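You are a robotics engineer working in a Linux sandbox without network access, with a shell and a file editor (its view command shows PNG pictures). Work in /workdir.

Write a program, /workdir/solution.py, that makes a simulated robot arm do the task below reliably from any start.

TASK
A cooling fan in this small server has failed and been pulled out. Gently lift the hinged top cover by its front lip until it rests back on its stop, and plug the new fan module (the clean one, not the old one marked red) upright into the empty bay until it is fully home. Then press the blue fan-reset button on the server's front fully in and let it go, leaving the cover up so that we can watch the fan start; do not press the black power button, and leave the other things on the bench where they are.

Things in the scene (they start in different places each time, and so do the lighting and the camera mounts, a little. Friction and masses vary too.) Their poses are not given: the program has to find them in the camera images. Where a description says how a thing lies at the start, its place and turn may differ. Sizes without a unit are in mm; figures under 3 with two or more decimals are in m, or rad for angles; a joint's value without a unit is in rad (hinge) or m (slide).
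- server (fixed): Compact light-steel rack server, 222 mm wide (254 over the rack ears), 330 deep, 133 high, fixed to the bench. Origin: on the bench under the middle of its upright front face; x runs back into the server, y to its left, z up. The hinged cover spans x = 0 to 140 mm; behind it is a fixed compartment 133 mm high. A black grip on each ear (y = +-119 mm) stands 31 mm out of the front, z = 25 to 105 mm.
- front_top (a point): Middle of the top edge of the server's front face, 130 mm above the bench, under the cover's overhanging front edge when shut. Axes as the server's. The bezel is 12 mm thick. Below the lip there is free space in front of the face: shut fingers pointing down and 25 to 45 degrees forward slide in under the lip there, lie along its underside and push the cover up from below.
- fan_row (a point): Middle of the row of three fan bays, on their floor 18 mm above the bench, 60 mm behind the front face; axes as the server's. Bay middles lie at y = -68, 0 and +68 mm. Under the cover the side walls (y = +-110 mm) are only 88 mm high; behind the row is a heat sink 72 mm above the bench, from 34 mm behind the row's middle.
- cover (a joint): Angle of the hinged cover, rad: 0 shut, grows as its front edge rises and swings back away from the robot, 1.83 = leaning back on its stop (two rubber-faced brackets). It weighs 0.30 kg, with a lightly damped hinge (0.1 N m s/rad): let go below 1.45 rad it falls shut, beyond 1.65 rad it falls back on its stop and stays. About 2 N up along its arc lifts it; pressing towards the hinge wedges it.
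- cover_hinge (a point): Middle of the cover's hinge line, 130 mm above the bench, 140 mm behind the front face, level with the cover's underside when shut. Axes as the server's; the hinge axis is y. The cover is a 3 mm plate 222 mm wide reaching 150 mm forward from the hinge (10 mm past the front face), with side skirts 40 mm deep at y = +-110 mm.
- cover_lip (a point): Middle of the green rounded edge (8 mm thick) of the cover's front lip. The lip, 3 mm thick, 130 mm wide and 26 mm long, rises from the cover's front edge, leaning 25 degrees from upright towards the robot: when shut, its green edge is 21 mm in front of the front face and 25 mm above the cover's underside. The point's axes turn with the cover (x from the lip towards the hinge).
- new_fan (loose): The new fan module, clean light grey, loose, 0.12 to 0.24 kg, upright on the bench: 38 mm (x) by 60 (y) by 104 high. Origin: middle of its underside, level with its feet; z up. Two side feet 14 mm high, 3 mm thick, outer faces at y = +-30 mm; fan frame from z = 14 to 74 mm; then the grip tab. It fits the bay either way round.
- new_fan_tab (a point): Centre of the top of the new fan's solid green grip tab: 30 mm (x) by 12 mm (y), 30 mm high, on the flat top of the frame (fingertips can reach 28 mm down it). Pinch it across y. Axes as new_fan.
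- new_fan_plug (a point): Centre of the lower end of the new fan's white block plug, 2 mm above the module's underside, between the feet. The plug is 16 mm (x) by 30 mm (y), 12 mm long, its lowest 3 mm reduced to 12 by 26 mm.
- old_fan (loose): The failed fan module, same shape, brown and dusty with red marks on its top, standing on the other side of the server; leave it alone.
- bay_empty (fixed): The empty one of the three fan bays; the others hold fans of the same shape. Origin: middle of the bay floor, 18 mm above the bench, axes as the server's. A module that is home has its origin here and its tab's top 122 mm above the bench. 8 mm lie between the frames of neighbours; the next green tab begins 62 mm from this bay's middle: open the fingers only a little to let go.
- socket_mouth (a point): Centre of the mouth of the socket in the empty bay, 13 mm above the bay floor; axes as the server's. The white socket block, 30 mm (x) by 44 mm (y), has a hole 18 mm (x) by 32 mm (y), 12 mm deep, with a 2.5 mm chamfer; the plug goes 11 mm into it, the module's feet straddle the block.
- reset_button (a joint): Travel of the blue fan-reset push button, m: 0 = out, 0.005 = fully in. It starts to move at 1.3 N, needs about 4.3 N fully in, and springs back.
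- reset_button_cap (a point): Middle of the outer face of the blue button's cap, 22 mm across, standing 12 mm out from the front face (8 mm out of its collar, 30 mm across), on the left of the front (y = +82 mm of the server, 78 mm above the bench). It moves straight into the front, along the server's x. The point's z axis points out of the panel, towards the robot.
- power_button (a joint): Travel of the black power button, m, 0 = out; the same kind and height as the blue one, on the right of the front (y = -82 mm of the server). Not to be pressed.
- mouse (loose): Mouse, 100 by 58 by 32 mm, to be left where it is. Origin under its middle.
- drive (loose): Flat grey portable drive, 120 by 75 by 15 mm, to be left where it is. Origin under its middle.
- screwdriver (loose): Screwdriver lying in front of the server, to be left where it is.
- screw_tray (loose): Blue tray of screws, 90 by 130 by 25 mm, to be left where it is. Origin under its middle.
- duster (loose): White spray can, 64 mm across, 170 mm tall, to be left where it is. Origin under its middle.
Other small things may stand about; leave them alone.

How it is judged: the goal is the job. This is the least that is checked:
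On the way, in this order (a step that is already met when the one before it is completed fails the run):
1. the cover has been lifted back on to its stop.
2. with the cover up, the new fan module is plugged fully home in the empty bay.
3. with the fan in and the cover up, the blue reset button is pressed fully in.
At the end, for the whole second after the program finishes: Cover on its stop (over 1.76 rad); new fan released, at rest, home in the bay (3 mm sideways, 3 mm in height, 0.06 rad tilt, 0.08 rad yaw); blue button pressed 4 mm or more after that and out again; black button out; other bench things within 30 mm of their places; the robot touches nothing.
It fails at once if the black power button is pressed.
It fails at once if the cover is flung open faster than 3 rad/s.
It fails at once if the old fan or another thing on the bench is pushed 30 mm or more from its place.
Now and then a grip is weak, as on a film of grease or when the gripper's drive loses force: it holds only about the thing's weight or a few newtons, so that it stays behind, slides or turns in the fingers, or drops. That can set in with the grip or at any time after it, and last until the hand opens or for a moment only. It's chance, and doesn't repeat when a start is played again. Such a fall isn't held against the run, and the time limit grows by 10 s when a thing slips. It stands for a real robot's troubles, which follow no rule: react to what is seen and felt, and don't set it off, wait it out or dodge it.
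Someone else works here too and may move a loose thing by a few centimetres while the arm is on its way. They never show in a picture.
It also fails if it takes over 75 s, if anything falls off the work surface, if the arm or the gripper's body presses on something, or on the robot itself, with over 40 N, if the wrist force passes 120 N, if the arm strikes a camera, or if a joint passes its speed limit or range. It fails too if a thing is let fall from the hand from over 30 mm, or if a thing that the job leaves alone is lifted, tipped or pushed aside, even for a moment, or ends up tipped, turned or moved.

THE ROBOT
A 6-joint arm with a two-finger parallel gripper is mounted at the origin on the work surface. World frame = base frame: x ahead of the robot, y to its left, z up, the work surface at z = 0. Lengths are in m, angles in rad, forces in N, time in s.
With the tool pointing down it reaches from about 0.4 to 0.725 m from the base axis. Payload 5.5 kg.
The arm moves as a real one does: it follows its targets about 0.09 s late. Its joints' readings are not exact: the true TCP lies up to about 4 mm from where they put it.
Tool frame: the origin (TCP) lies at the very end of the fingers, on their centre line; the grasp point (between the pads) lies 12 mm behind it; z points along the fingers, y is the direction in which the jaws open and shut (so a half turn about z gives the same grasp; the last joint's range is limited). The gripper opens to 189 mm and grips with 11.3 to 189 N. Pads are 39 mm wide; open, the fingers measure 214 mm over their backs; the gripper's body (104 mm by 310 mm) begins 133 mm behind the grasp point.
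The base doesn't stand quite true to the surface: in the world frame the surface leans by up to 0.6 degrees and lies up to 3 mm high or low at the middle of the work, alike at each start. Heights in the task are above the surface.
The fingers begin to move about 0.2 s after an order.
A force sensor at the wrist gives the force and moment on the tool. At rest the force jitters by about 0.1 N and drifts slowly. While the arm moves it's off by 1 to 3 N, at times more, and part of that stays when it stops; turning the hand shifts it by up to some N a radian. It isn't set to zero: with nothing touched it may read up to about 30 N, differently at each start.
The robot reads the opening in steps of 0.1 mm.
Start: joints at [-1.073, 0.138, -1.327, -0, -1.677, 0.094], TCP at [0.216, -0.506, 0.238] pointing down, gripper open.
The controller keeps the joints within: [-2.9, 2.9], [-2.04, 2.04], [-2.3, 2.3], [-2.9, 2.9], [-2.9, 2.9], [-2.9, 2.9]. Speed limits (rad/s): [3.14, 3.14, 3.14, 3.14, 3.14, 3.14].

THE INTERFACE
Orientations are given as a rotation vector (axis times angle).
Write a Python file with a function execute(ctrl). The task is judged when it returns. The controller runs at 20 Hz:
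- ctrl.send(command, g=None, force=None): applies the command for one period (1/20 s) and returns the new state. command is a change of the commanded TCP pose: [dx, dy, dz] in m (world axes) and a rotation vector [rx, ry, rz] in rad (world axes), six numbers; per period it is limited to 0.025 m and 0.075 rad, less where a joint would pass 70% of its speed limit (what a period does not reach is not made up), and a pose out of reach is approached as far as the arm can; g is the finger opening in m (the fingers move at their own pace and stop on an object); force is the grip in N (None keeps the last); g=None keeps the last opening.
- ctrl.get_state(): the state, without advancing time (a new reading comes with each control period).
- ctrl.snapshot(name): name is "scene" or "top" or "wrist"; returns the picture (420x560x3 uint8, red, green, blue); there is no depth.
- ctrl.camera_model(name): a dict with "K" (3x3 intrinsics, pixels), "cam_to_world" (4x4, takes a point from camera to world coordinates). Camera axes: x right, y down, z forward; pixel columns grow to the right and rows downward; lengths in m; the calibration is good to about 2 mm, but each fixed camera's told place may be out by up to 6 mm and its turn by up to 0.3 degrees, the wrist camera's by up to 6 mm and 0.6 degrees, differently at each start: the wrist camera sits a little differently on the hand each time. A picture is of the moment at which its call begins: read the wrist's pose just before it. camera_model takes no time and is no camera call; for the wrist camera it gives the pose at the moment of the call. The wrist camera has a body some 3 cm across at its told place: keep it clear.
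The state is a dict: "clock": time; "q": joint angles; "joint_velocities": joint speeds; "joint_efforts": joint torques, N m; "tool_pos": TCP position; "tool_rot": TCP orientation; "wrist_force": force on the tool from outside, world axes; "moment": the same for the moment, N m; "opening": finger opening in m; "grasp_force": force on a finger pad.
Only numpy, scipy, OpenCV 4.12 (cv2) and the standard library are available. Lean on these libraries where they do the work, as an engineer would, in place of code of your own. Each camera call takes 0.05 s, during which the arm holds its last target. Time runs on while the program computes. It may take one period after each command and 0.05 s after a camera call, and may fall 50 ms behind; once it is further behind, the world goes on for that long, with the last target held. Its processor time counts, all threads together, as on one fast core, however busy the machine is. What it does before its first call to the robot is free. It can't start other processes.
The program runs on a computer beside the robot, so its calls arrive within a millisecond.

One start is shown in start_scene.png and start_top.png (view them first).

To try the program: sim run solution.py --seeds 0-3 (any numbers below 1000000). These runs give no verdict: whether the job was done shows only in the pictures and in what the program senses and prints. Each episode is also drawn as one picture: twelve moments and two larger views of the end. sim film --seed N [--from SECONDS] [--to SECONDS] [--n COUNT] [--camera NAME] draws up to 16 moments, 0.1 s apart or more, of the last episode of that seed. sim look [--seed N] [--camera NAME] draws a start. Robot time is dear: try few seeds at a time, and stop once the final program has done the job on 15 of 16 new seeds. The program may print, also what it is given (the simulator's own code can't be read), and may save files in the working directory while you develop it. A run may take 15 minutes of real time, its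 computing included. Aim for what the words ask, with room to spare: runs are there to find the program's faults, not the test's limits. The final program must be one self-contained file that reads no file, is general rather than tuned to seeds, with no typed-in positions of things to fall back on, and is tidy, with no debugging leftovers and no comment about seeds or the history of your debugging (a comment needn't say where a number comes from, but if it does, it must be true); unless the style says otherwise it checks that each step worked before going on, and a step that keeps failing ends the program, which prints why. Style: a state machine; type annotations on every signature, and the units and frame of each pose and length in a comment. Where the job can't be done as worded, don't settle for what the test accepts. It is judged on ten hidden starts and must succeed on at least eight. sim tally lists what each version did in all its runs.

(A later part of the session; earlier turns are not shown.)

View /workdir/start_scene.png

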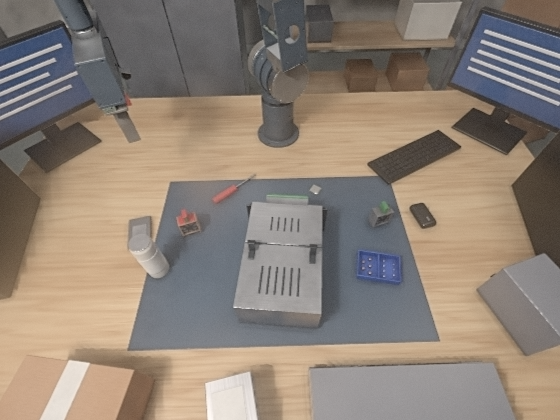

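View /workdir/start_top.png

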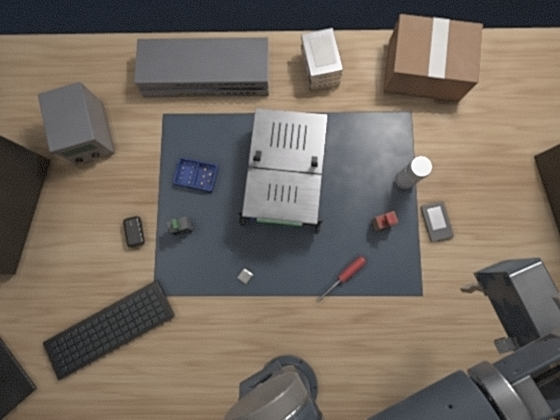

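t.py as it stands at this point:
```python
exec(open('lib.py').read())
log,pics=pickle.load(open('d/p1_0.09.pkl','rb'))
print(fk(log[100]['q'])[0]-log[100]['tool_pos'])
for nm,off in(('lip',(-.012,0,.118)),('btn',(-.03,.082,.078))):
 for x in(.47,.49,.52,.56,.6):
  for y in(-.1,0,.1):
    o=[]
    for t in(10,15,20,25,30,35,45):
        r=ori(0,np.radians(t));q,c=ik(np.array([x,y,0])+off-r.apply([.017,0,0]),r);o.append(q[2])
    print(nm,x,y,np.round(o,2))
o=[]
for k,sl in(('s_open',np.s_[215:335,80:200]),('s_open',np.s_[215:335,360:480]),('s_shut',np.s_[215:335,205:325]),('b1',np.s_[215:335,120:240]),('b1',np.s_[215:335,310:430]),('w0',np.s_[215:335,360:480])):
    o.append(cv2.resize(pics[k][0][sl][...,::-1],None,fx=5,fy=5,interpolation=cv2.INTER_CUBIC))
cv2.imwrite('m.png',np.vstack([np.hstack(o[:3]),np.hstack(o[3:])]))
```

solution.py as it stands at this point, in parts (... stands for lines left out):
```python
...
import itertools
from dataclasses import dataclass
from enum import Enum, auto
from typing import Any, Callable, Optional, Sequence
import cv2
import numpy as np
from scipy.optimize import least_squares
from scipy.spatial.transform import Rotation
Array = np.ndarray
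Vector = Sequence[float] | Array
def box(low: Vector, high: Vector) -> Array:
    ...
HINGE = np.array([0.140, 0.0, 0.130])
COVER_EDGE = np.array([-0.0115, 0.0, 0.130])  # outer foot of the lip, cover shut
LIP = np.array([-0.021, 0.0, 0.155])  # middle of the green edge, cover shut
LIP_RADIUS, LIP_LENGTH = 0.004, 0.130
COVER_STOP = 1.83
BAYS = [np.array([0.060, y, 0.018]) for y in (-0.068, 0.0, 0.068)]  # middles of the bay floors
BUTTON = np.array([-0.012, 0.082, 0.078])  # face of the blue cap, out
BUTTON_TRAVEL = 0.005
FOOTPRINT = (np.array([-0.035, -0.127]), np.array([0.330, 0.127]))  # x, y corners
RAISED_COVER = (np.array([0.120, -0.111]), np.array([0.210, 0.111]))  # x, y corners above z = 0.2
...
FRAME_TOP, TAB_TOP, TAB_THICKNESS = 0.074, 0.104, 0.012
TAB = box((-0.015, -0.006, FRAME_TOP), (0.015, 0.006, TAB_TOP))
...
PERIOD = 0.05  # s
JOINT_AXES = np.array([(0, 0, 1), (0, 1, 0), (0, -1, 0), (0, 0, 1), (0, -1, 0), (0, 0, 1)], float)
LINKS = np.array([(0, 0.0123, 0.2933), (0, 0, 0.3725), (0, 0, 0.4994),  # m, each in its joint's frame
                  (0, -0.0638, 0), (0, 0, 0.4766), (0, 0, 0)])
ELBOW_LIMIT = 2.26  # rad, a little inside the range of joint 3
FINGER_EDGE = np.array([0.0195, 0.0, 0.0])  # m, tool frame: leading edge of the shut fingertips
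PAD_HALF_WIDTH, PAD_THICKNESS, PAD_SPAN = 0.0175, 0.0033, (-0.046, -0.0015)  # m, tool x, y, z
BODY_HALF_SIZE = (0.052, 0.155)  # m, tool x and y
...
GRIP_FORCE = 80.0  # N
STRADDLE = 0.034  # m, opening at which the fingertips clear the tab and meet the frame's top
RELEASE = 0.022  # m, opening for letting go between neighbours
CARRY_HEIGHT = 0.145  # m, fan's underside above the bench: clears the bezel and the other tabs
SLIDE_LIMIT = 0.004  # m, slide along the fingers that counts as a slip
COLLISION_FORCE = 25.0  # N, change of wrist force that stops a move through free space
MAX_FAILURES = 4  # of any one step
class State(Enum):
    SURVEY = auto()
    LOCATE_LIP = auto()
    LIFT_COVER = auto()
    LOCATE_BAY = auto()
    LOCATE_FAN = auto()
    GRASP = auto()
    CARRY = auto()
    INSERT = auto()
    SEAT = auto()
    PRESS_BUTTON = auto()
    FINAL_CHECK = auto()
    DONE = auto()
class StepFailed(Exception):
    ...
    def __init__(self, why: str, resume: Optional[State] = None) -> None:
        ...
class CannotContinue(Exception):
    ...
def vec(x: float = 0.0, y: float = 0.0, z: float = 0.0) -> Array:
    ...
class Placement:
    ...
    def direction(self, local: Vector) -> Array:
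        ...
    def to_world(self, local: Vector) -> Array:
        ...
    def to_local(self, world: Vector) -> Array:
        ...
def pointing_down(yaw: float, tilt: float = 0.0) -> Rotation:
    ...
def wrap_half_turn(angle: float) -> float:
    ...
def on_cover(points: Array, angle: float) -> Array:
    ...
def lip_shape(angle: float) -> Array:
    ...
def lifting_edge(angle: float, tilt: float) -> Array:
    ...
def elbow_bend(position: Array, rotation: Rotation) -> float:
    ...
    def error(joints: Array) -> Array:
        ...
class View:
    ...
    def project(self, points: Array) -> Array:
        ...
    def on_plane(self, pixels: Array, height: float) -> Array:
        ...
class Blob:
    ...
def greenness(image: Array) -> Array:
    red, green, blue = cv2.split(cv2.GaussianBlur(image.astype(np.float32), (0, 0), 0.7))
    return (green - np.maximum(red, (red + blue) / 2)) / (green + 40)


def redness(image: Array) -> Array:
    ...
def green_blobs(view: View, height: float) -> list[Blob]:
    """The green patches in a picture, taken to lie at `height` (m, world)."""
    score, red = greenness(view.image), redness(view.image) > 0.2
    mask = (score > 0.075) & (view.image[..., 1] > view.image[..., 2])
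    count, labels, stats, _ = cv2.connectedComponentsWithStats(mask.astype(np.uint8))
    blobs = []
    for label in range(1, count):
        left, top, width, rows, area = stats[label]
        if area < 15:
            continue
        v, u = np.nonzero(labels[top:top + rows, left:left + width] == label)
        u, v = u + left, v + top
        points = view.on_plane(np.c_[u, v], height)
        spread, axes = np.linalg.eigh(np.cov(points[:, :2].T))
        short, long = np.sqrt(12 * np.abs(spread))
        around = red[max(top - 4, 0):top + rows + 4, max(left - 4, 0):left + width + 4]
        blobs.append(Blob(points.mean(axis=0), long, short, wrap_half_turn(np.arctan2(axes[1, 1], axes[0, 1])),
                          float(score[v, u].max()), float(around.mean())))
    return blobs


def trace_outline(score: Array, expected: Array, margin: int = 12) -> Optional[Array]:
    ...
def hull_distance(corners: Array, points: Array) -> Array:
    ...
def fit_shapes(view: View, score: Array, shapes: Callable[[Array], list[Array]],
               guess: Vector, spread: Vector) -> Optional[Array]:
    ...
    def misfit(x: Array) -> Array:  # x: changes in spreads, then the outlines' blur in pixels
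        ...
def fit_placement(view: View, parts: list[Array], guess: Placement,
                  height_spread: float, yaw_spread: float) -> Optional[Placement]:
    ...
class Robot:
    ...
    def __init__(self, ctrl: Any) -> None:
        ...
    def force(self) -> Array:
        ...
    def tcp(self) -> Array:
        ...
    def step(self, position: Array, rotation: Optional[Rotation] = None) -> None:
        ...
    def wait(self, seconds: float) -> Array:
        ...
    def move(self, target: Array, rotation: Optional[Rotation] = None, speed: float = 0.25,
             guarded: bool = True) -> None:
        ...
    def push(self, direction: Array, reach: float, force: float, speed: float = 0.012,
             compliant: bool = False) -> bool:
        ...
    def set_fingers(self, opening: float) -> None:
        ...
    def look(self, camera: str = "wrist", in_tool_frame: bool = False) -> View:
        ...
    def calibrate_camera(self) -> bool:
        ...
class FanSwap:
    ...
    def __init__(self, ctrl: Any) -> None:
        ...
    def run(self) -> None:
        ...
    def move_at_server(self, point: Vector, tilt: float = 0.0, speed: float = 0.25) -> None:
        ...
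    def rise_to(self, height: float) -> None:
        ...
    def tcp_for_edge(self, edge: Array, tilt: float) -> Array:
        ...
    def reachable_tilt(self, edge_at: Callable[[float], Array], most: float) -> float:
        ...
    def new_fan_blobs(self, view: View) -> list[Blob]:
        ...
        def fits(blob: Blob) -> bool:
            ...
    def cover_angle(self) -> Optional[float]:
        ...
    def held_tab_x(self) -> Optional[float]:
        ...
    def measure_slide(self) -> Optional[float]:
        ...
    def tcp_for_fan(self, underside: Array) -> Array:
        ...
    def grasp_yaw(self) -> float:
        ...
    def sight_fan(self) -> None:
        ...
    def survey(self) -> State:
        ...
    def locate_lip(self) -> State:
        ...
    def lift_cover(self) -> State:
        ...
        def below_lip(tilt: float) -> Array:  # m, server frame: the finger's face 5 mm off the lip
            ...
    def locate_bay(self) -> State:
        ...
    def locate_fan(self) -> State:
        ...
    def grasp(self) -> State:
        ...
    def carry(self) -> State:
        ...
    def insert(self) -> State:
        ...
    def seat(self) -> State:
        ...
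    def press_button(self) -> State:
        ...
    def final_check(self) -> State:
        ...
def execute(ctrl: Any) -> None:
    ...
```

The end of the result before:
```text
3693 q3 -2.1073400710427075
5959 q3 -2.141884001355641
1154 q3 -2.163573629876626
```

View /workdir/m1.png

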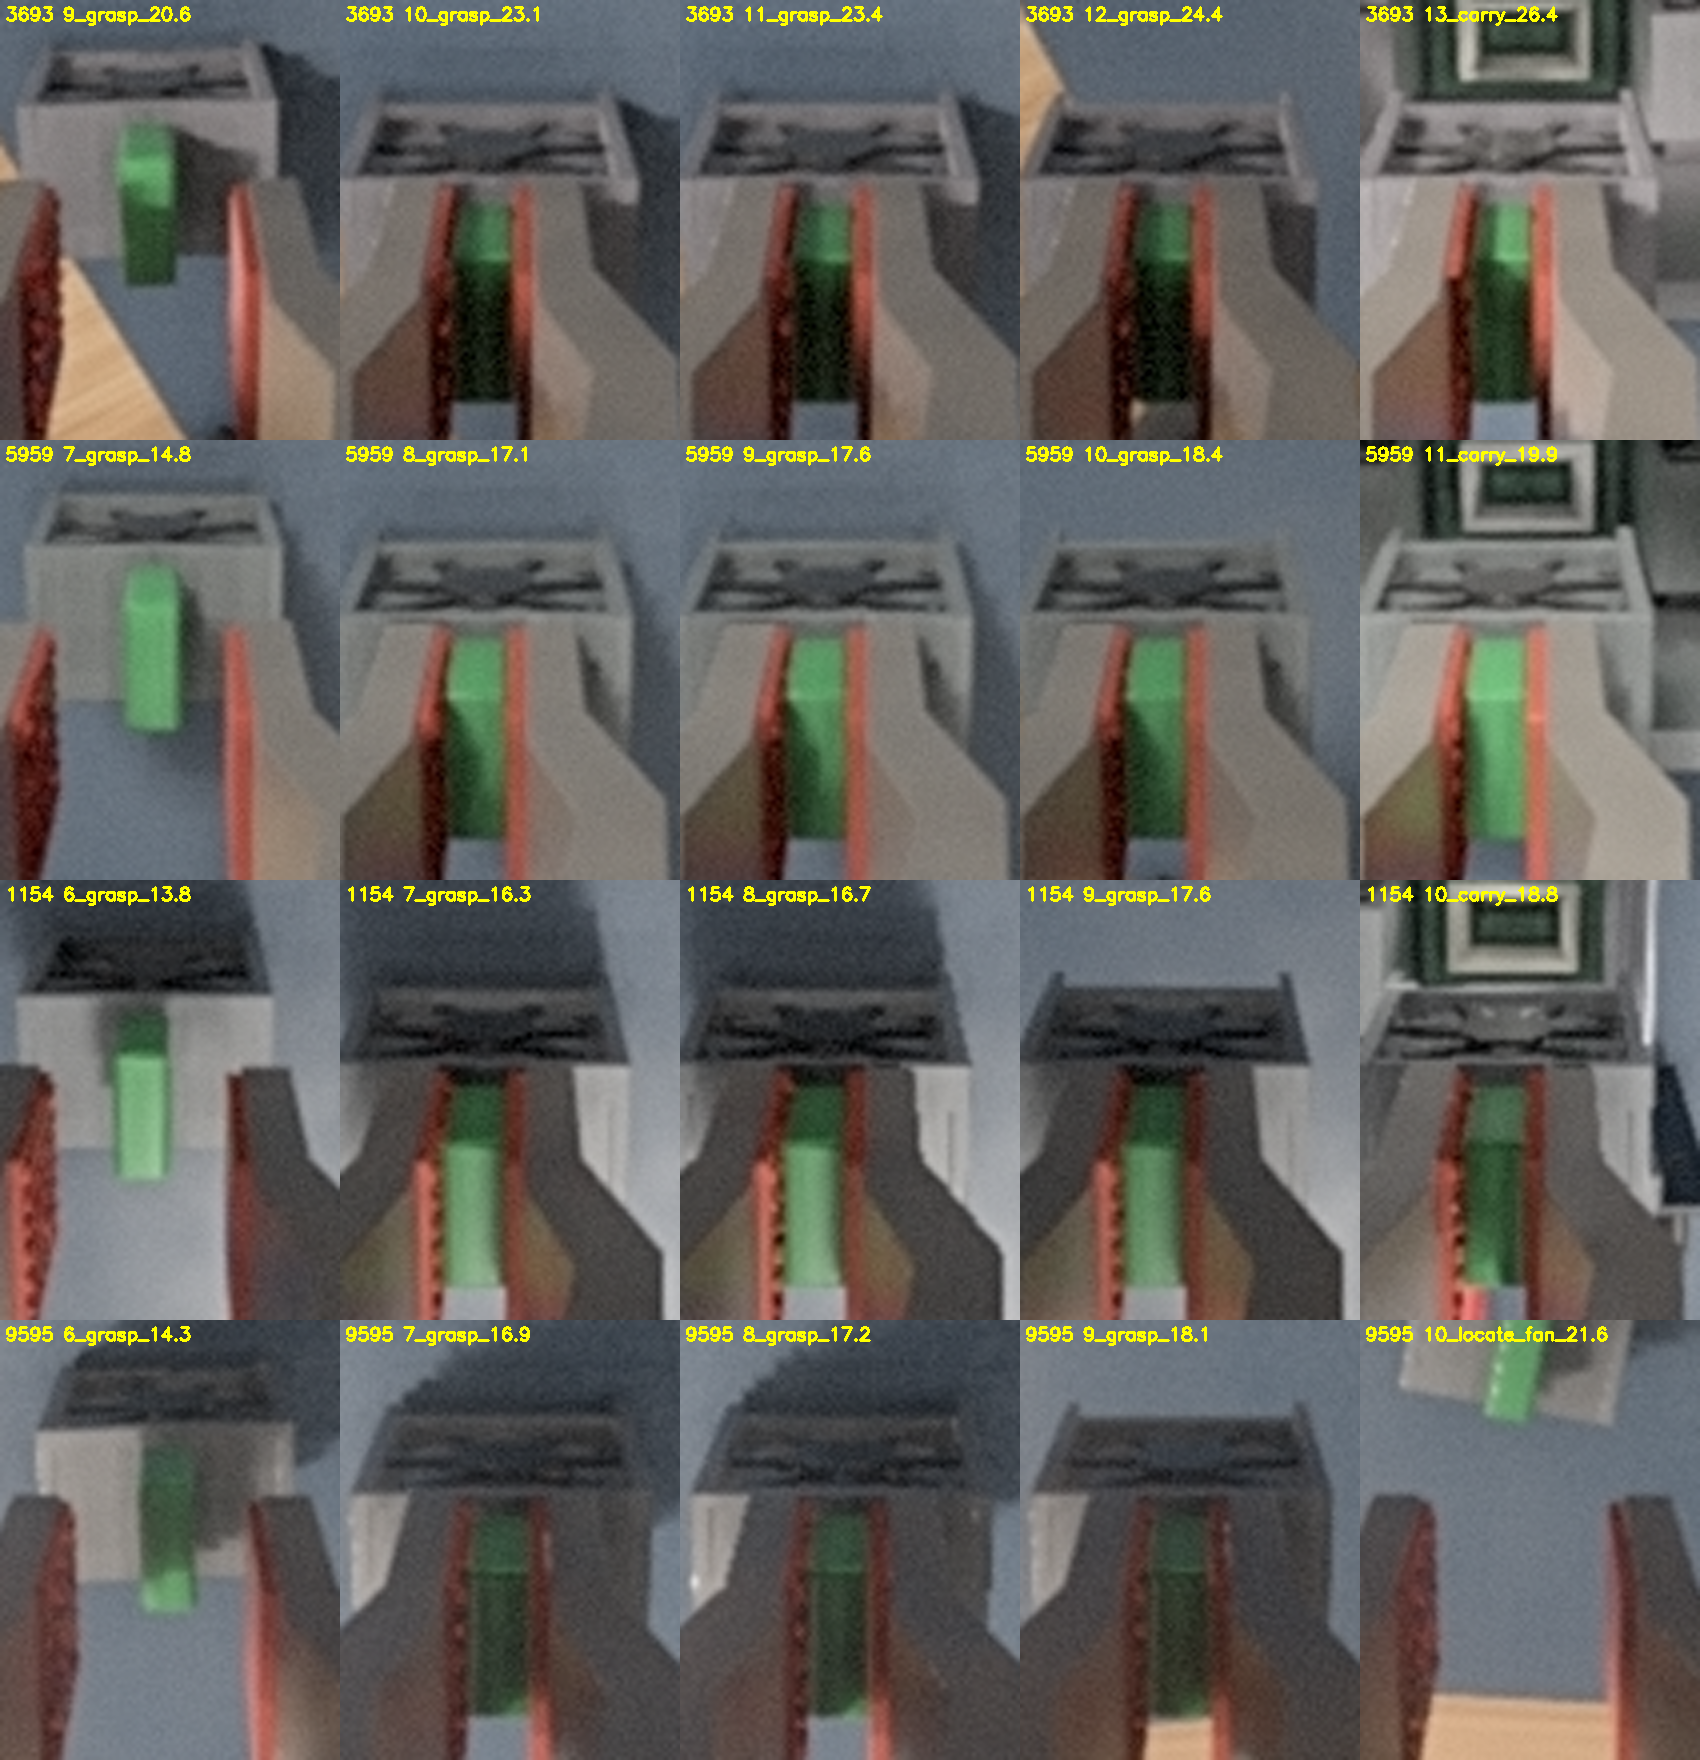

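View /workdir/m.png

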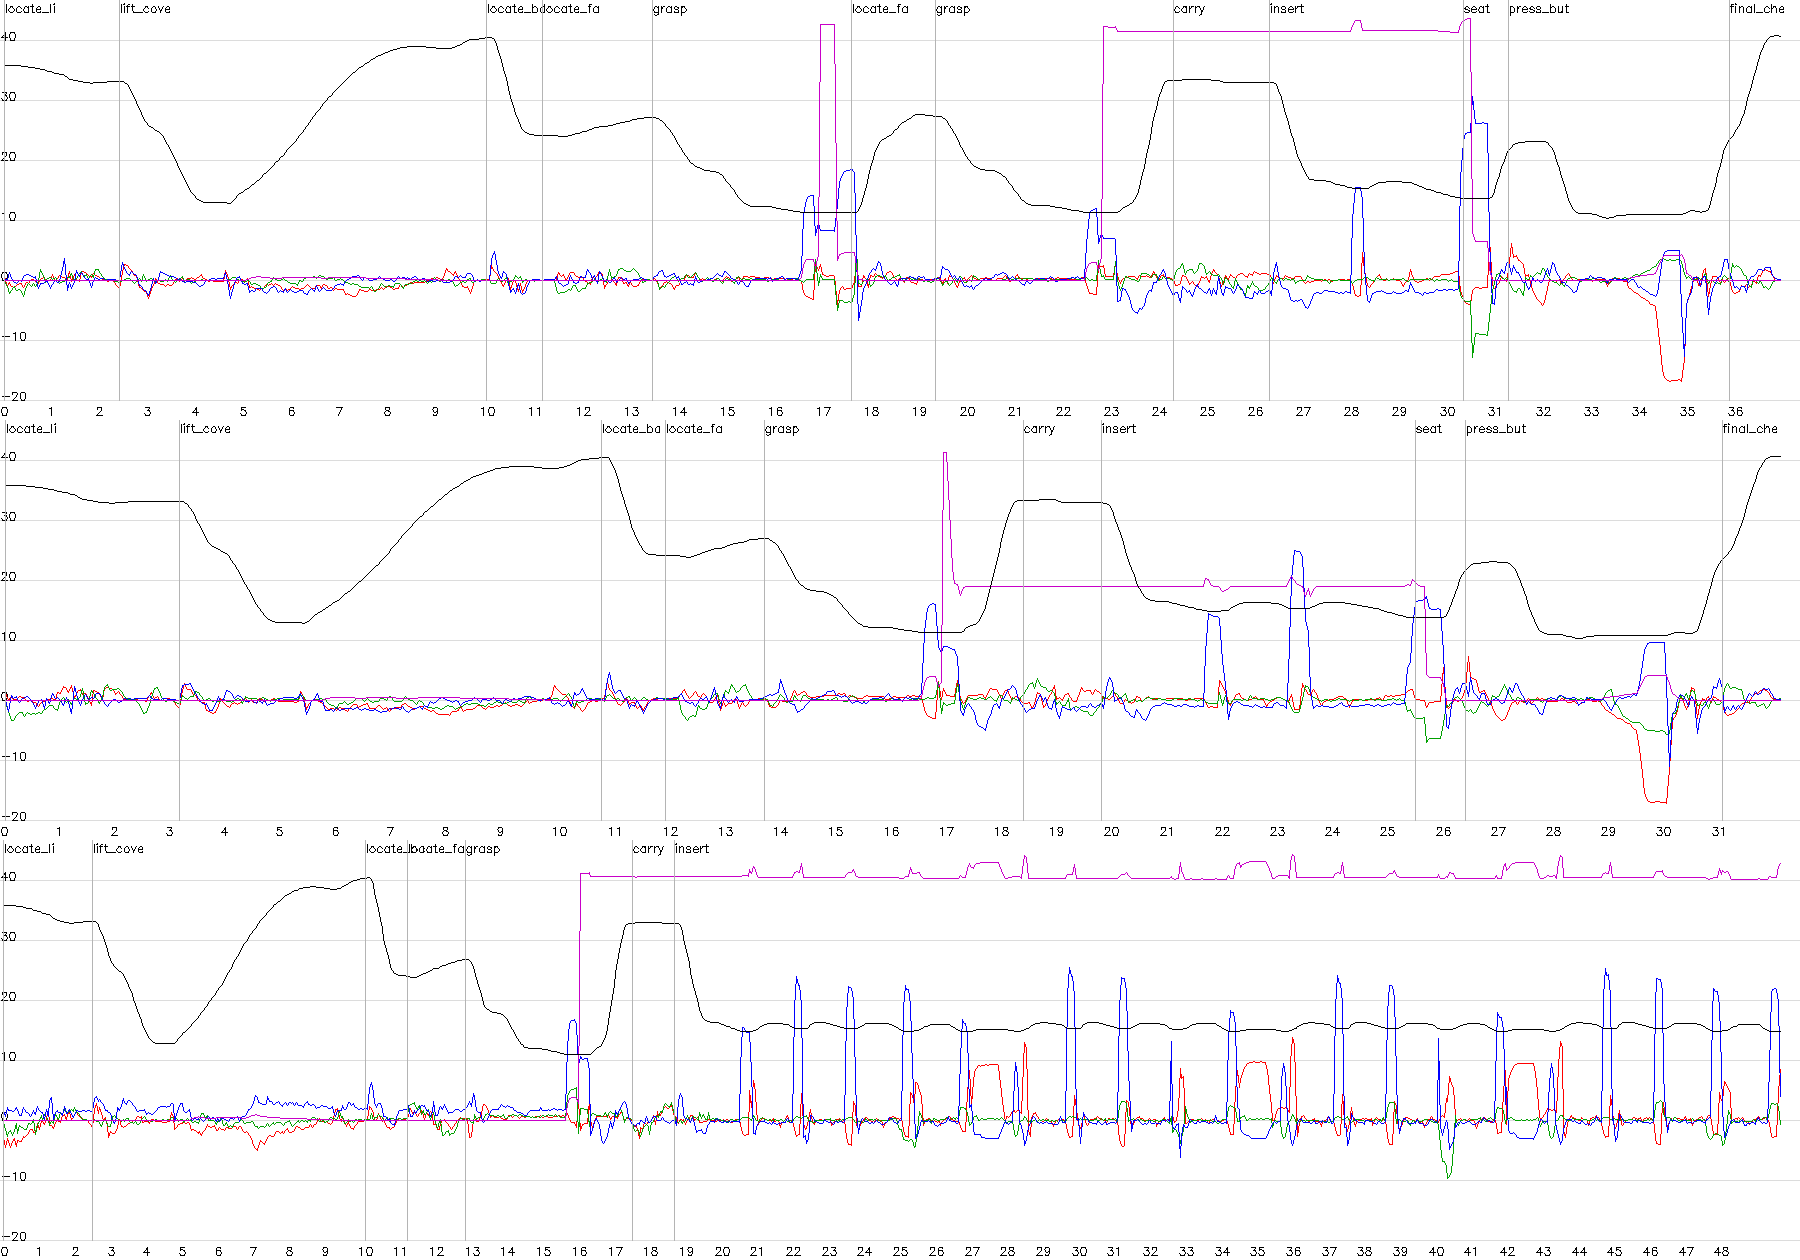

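```bash
cd /workdir; python3 -c "
import pickle,numpy as np,cv2
np.set_printoptions(precision=2,suppress=True,linewidth=200)
log,pics=pickle.load(open('d/r1154.pkl','rb'))
c=np.cumsum([s['cmd'][:3] for s in log],0)+log[0]['tool_pos']
for s,p in zip(log,c):
    if 20.4<s['clock']<21.3 or 26.6<s['clock']<28.8 and int(s['clock']*20+.5)%2:print(round(s['clock'],2),p*1e3,s['tool_pos']*1e3,s['wrist_force'],s['moment'])
o=[]
for k in (1154,661,5959,3693,9139,6054):
  log,pics=pickle.load(open(f'd/r{k}.pkl','rb'))
  im=[v for n,v in pics.items() if 'bay' in n][0][0]
  o.append(cv2.resize(im[95:195,160:385,::-1],None,fx=4,fy=4,interpolation=cv2.INTER_CUBIC))
cv2.imwrite('m.png',np.vstack([np.hstack(o[i:i+2]) for i in (0,2,4)]))
"; sim film --seed 8 --from 19.5 --to 23 --n 6 --camera wrist
```

View /workdir/m.png

View /workdir/pics/film_14_8.png

```text
20.45 [613.89 -62.2  101.16] [613.94 -62.41 102.72] [2.3  0.65 4.07] [ 0.1   0.1  -0.04]
20.5 [613.89 -62.2  100.46] [613.93 -62.41 102.01] [2.33 0.64 4.28] [ 0.11  0.1  -0.03]
20.55 [613.89 -62.2   99.76] [613.94 -62.41 101.31] [2.4  0.52 4.27] [ 0.1   0.09 -0.03]
20.6 [613.89 -62.2   99.06] [613.93 -62.41 100.6 ] [2.85 0.47 4.22] [ 0.1   0.1  -0.03]
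20.65 [613.89 -62.2   98.36] [613.93 -62.41  99.9 ] [2.71 0.7  4.23] [ 0.1   0.1  -0.03]
20.7 [613.89 -62.2   97.66] [613.93 -62.41  99.19] [2.7  0.59 4.16] [ 0.1   0.09 -0.04]
20.75 [613.89 -62.2   96.96] [613.98 -62.42  98.6 ] [ 2.01  0.69 13.44] [ 0.13  0.41 -0.04]
20.8 [613.89 -62.2   96.75] [614.08 -62.43  98.41] [ 0.49  0.94 19.99] [ 0.21  1.05 -0.04]
20.85 [613.89 -62.2   97.51] [614.11 -62.42  98.32] [ 0.16  0.98 19.75] [ 0.21  1.17 -0.04]
20.9 [613.89 -62.2   99.51] [614.12 -62.43  98.33] [ 0.28  0.92 19.17] [ 0.2   1.13 -0.04]
20.95 [613.89 -62.2  101.99] [614.11 -62.42  98.33] [ 0.24  0.92 19.13] [ 0.19  1.12 -0.04]
21.0 [613.89 -62.2  103.99] [613.82 -62.42  98.36] [ 7.56  0.76 19.15] [ 0.19 -1.42 -0.02]
21.05 [613.89 -62.2  104.75] [612.95 -62.4   98.57] [ 4.77  0.44 12.57] [ 0.02 -0.69 -0.03]
21.1 [614.27 -62.17 105.01] [612.47 -62.37  98.9 ] [9.23 1.22 2.33] [ 0.27 -2.44  0.01]
21.15 [615.26 -62.1  105.69] [612.53 -62.37  99.59] [7.44 0.82 2.03] [ 0.24 -1.8   0.  ]
21.2 [616.5  -62.01 106.52] [612.7  -62.38 100.79] [4.05 0.54 3.35] [ 0.13 -0.51 -0.01]
21.25 [617.49 -61.94 107.2 ] [613.1  -62.39 102.21] [1.85 0.28 3.92] [ 0.1   0.2  -0.03]
26.65 [614.1  -65.19  99.76] [616.67 -65.23 104.43] [2.82 0.76 4.22] [ 0.1   0.1  -0.03]
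26.75 [614.1  -65.19  98.36] [615.63 -65.2  101.74] [2.38 0.65 4.23] [ 0.09  0.12 -0.03]
26.85 [614.1  -65.19  96.96] [614.96 -65.19  99.49] [2.64 0.64 4.08] [ 0.09  0.12 -0.03]
26.95 [614.1  -65.19  97.02] [614.88 -65.18  98.38] [ 0.7   2.64 21.29] [ 0.57  0.86 -0.06]
27.05 [614.1  -65.19 101.5 ] [614.88 -65.19  98.38] [ 0.77  2.39 20.53] [ 0.55  0.81 -0.07]
27.15 [614.1  -65.19 104.26] [614.17 -65.18  98.54] [10.98 -0.39  6.61] [-0.28 -3.03 -0.  ]
27.25 [614.03 -64.16 105.37] [612.69 -65.13  99.14] [9.05 0.87 3.08] [ 0.23 -2.25  0.01]
27.35 [613.91 -62.48 107.16] [612.6  -65.12 100.06] [11.31  1.23  2.09] [ 0.31 -3.12  0.  ]
27.45 [613.89 -62.2  107.46] [612.53 -64.83 100.83] [11.59  0.7   2.07] [ 0.06 -3.34 -0.01]
27.55 [613.89 -62.2  107.46] [612.49 -64.79 101.  ] [11.84  0.68  1.53] [ 0.16 -3.39 -0.01]
27.65 [613.89 -62.2  107.46] [612.48 -64.79 101.  ] [11.81  0.75  1.42] [ 0.16 -3.41 -0.01]
27.75 [613.89 -62.2  106.76] [612.48 -64.79 100.99] [11.89  0.77  1.43] [ 0.17 -3.41 -0.  ]
27.85 [613.89 -62.2  105.36] [612.48 -64.79 100.99] [11.88  0.67  1.38] [ 0.16 -3.42 -0.  ]
27.95 [613.89 -62.2  103.96] [612.48 -64.79 100.99] [11.79  0.65  1.36] [ 0.17 -3.41 -0.01]
28.05 [613.86 -62.2  102.56] [612.69 -64.8  100.98] [7.27 0.97 2.84] [ 0.21 -1.65 -0.02]
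28.15 [613.46 -62.2  101.18] [613.01 -64.76 100.97] [2.23 0.26 4.5 ] [ 0.06  0.13 -0.04]
28.25 [612.81 -62.2   99.89] [612.85 -64.1   99.83] [3.06 0.33 3.78] [ 0.08 -0.17 -0.03]
28.35 [612.21 -62.2   98.56] [612.65 -63.36  99.03] [4.13 0.48 4.19] [ 0.06 -0.46 -0.01]
28.45 [611.68 -62.25  97.71] [612.55 -62.93  98.73] [ 3.97 -2.25 14.02] [-0.91 -0.31  0.01]
28.55 [611.68 -62.25 100.47] [612.44 -62.67  98.89] [4.08 0.17 4.34] [-0.   -0.38 -0.01]
28.65 [611.68 -62.25 104.95] [612.05 -62.38  99.66] [11.9   0.71  2.06] [ 0.19 -3.44  0.02]
28.75 [612.27 -62.22 105.88] [611.76 -62.15 101.33] [14.66  0.79  1.32] [ 0.35 -4.56 -0.02]
picture: /workdir/pics/part_1_8.png
```

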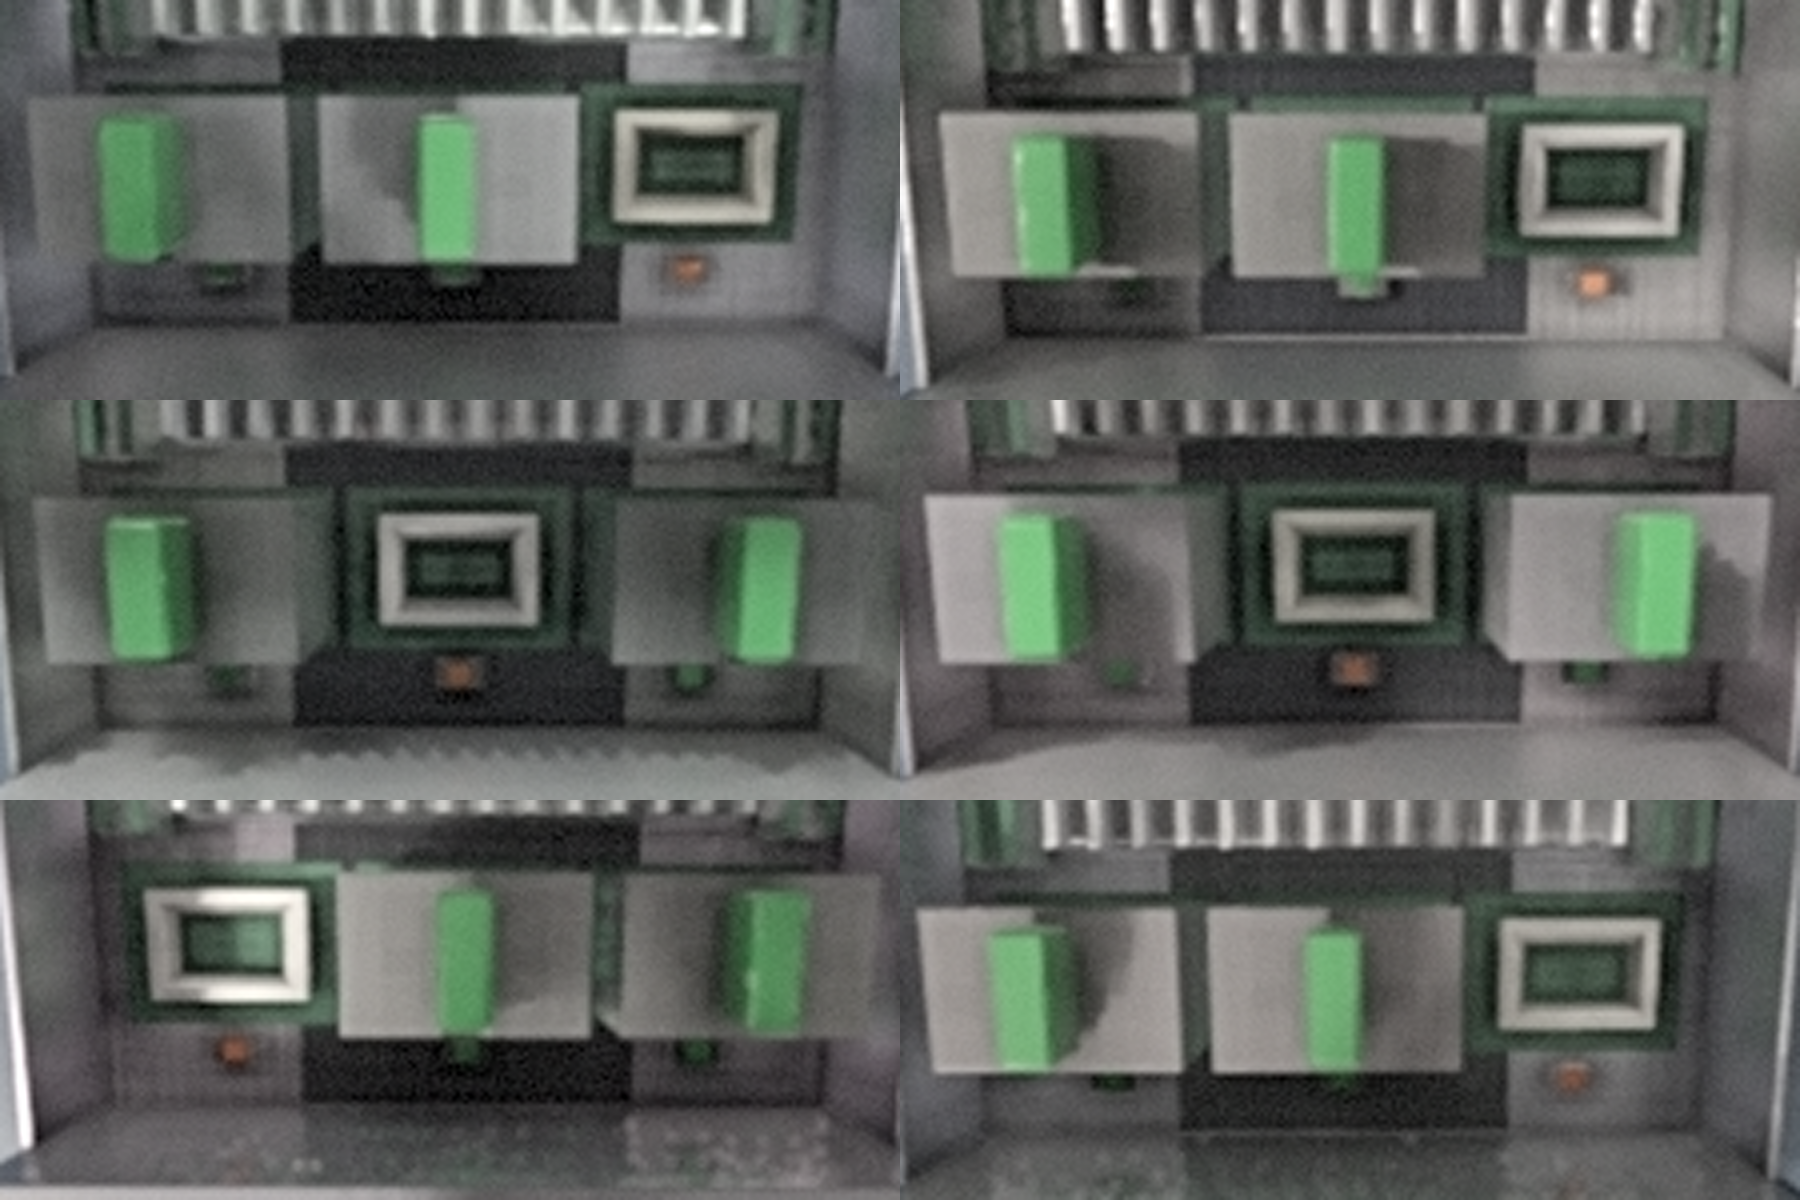

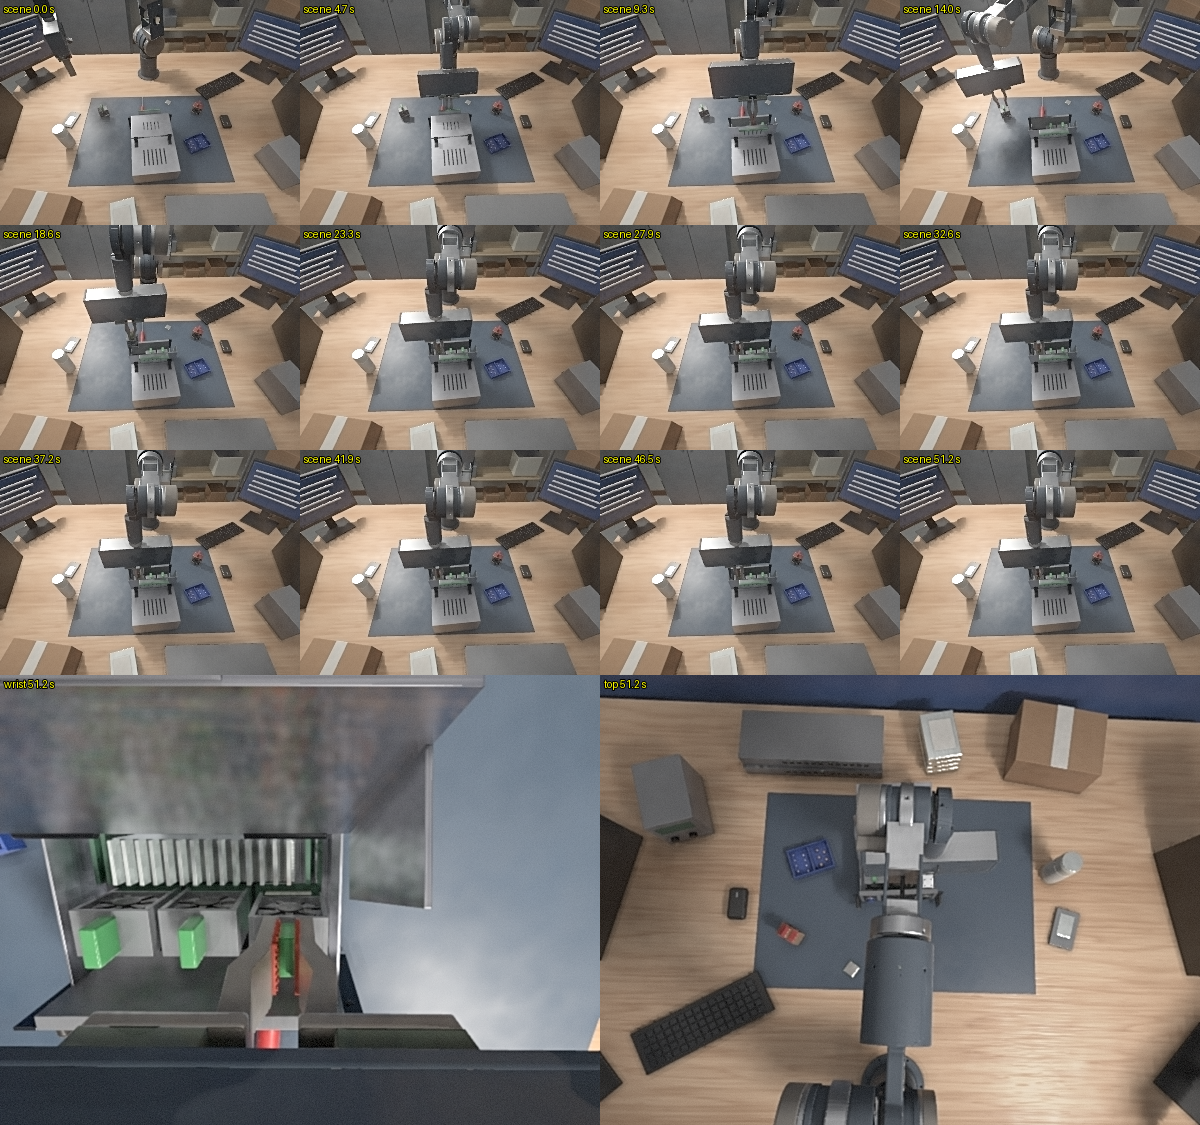

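```bash
cd /workdir; mkdir -p L; for s in $(seq 11 40); do f=$(sim look --seed $s --camera top | sed 's/picture: //'); cp $f L/$s.png; done; for i in 1 2 3 4 5 6; do cp pics/look_$i.png L/$i.png; done
python3 - <<'E'
s=open('solution.py').read()
s=s.replace("return (green - np.maximum(red, (red + blue) / 2)) / (green + 40)","return (green - (red + blue) / 2) / (green + 40)")
s=s.replace("""    mask = (score > 0.075) & (view.image[..., 1] > view.image[..., 2])
""","""    mask = (score > 0.05) & (cv2.GaussianBlur(view.image, (0, 0), 1.0).argmax(axis=2) == 1)
""")
open('solution.py','w').write(s)
E
cat > t.py <<'E'
import pickle,cv2,numpy as np,glob,solution as S
np.set_printoptions(precision=3,suppress=True,linewidth=200)
m=pickle.load(open('d/p0.pkl','rb'))['top'][1]
o=[]
for f in sorted(glob.glob('L/*.png'),key=lambda f:int(f[2:-4])):
    im=cv2.imread(f);v=S.View(im[...,::-1].copy(),m['K'],m['cam_to_world'])
    print(f,' | '.join(f"{b.centre[:2]} L{b.length*1e3:.0f} W{b.width*1e3:.0f} s{b.strength:.2f} r{b.red_share:.2f}" for b in S.green_blobs(v,.12)));o.append(im[90:310,110:470])
cv2.imwrite('m.png',np.vstack([np.hstack(o[i:i+5]) for i in range(5,35,5)]))
E
python3 t.py
```

View /workdir/m.png

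```text
L/1.png [0.716 0.655] L88 W15 s0.07 r0.00 | [0.47  0.096] L129 W20 s0.13 r0.00 | [0.395 0.335] L34 W24 s0.17 r0.00
L/2.png [ 0.496 -0.221] L36 W25 s0.16 r0.00 | [ 0.498 -0.044] L129 W18 s0.12 r0.00
L/3.png [ 0.562 -0.073] L134 W20 s0.15 r0.00 | [0.458 0.339] L34 W24 s0.18 r0.00
L/4.png [0.732 0.625] L88 W18 s0.09 r0.00 | [0.542 0.281] L39 W20 s0.15 r0.00 | [ 0.511 -0.018] L125 W16 s0.11 r0.00
L/5.png [0.739 0.671] L77 W8 s0.06 r0.00 | [0.534 0.099] L130 W18 s0.13 r0.00 | [ 0.482 -0.282] L35 W29 s0.18 r0.00
L/6.png [0.735 0.669] L73 W9 s0.06 r0.00 | [0.485 0.041] L127 W15 s0.10 r0.00 | [ 0.446 -0.266] L34 W22 s0.15 r0.00
L/11.png [0.72  0.627] L90 W16 s0.08 r0.00 | [0.525 0.025] L125 W17 s0.11 r0.00 | [0.509 0.31 ] L34 W24 s0.16 r0.00
L/12.png [0.745 0.669] L90 W15 s0.08 r0.00 | [0.51  0.098] L136 W21 s0.14 r0.00 | [0.468 0.363] L37 W26 s0.17 r0.00
L/13.png [0.556 0.031] L132 W18 s0.12 r0.00 | [ 0.501 -0.285] L33 W24 s0.15 r0.00
L/14.png [0.773 0.666] L84 W9 s0.06 r0.00 | [ 0.55  -0.018] L136 W20 s0.15 r0.00 | [ 0.441 -0.3  ] L32 W25 s0.18 r0.00
L/15.png [0.536 0.071] L127 W16 s0.10 r0.00 | [ 0.462 -0.295] L28 W20 s0.12 r0.00
L/16.png [0.703 0.628] L88 W18 s0.09 r0.00 | [ 0.534 -0.032] L133 W18 s0.12 r0.00 | [ 0.431 -0.282] L31 W21 s0.14 r0.00
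L/17.png [0.756 0.643] L80 W9 s0.06 r0.00 | [ 0.542 -0.106] L133 W18 s0.12 r0.00 | [ 0.486 -0.334] L39 W26 s0.18 r0.00
L/18.png [0.768 0.628] L84 W15 s0.07 r0.00 | [0.567 0.035] L130 W20 s0.12 r0.00 | [ 0.456 -0.308] L39 W21 s0.16 r0.00
L/19.png [0.727 0.669] L85 W13 s0.07 r0.00 | [0.512 0.022] L132 W17 s0.11 r0.00 | [ 0.436 -0.274] L29 W18 s0.11 r0.00
L/20.png [0.752 0.68 ] L89 W13 s0.07 r0.00 | [ 0.506 -0.017] L126 W15 s0.11 r0.00 | [ 0.474 -0.297] L32 W22 s0.14 r0.00
L/21.png [ 0.508 -0.02 ] L131 W16 s0.10 r0.00 | [0.452 0.334] L32 W21 s0.12 r0.00
L/22.png [0.733 0.643] L77 W12 s0.06 r0.00 | [ 0.529 -0.044] L137 W19 s0.14 r0.00 | [ 0.471 -0.325] L38 W24 s0.18 r0.00
L/23.png [0.768 0.647] L92 W16 s0.07 r0.00 | [ 0.528 -0.011] L131 W17 s0.12 r0.00 | [0.492 0.386] L33 W23 s0.15 r0.00
L/24.png [0.749 0.641] L76 W11 s0.06 r0.00 | [ 0.531 -0.059] L133 W18 s0.13 r0.00 | [ 0.387 -0.274] L34 W24 s0.17 r0.00
L/25.png [ 0.555 -0.073] L127 W13 s0.09 r0.00 | [ 0.481 -0.287] L29 W18 s0.12 r0.00
L/26.png [0.757 0.642] L79 W11 s0.06 r0.00 | [ 0.495 -0.026] L128 W15 s0.10 r0.00 | [0.472 0.396] L31 W20 s0.15 r0.00
L/27.png [0.77  0.636] L93 W16 s0.08 r0.00 | [0.547 0.021] L128 W15 s0.11 r0.00 | [ 0.512 -0.306] L30 W21 s0.14 r0.00
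L/28.png [0.722 0.63 ] L78 W11 s0.06 r0.00 | [ 0.508 -0.011] L129 W18 s0.13 r0.00 | [ 0.455 -0.353] L33 W21 s0.15 r0.00
L/29.png [0.725 0.619] L32 W8 s0.06 r0.00 | [ 0.547 -0.032] L137 W19 s0.13 r0.00 | [0.459 0.215] L36 W20 s0.14 r0.00
L/30.png [ 0.49  -0.046] L132 W15 s0.11 r0.00 | [0.45  0.317] L31 W22 s0.14 r0.00
L/31.png [0.74  0.667] L91 W15 s0.08 r0.00 | [ 0.546 -0.038] L110 W12 s0.09 r0.00 | [ 0.437 -0.246] L33 W20 s0.15 r0.00
L/32.png [0.743 0.677] L91 W14 s0.07 r0.00 | [0.525 0.006] L137 W19 s0.13 r0.01 | [0.505 0.287] L34 W22 s0.15 r0.00
L/33.png [0.775 0.651] L88 W15 s0.07 r0.00 | [ 0.525 -0.345] L42 W23 s0.15 r0.00 | [ 0.526 -0.036] L137 W21 s0.14 r0.00
L/34.png [0.502 0.005] L130 W17 s0.11 r0.00 | [ 0.41  -0.266] L31 W18 s0.13 r0.00
L/35.png [0.72  0.665] L76 W10 s0.06 r0.00 | [0.467 0.053] L126 W14 s0.08 r0.00 | [ 0.38  -0.286] L32 W21 s0.14 r0.00
L/36.png [0.76  0.691] L87 W11 s0.06 r0.00 | [ 0.556 -0.011] L130 W14 s0.09 r0.00 | [0.469 0.33 ] L34 W21 s0.13 r0.00
L/37.png [0.716 0.645] L93 W18 s0.08 r0.00 | [ 0.491 -0.016] L137 W18 s0.12 r0.00 | [0.478 0.225] L34 W22 s0.16 r0.00
L/38.png [0.769 0.637] L78 W10 s0.06 r0.00 | [ 0.536 -0.053] L133 W20 s0.12 r0.00 | [0.475 0.305] L33 W24 s0.15 r0.00
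L/39.png [0.733 0.661] L83 W13 s0.07 r0.00 | [ 0.487 -0.044] L133 W18 s0.12 r0.00 | [ 0.407 -0.283] L29 W21 s0.14 r0.00
L/40.png [0.716 0.637] L90 W16 s0.08 r0.00 | [0.517 0.066] L128 W17 s0.10 r0.00 | [ 0.421 -0.36 ] L37 W22 s0.14 r0.00
```

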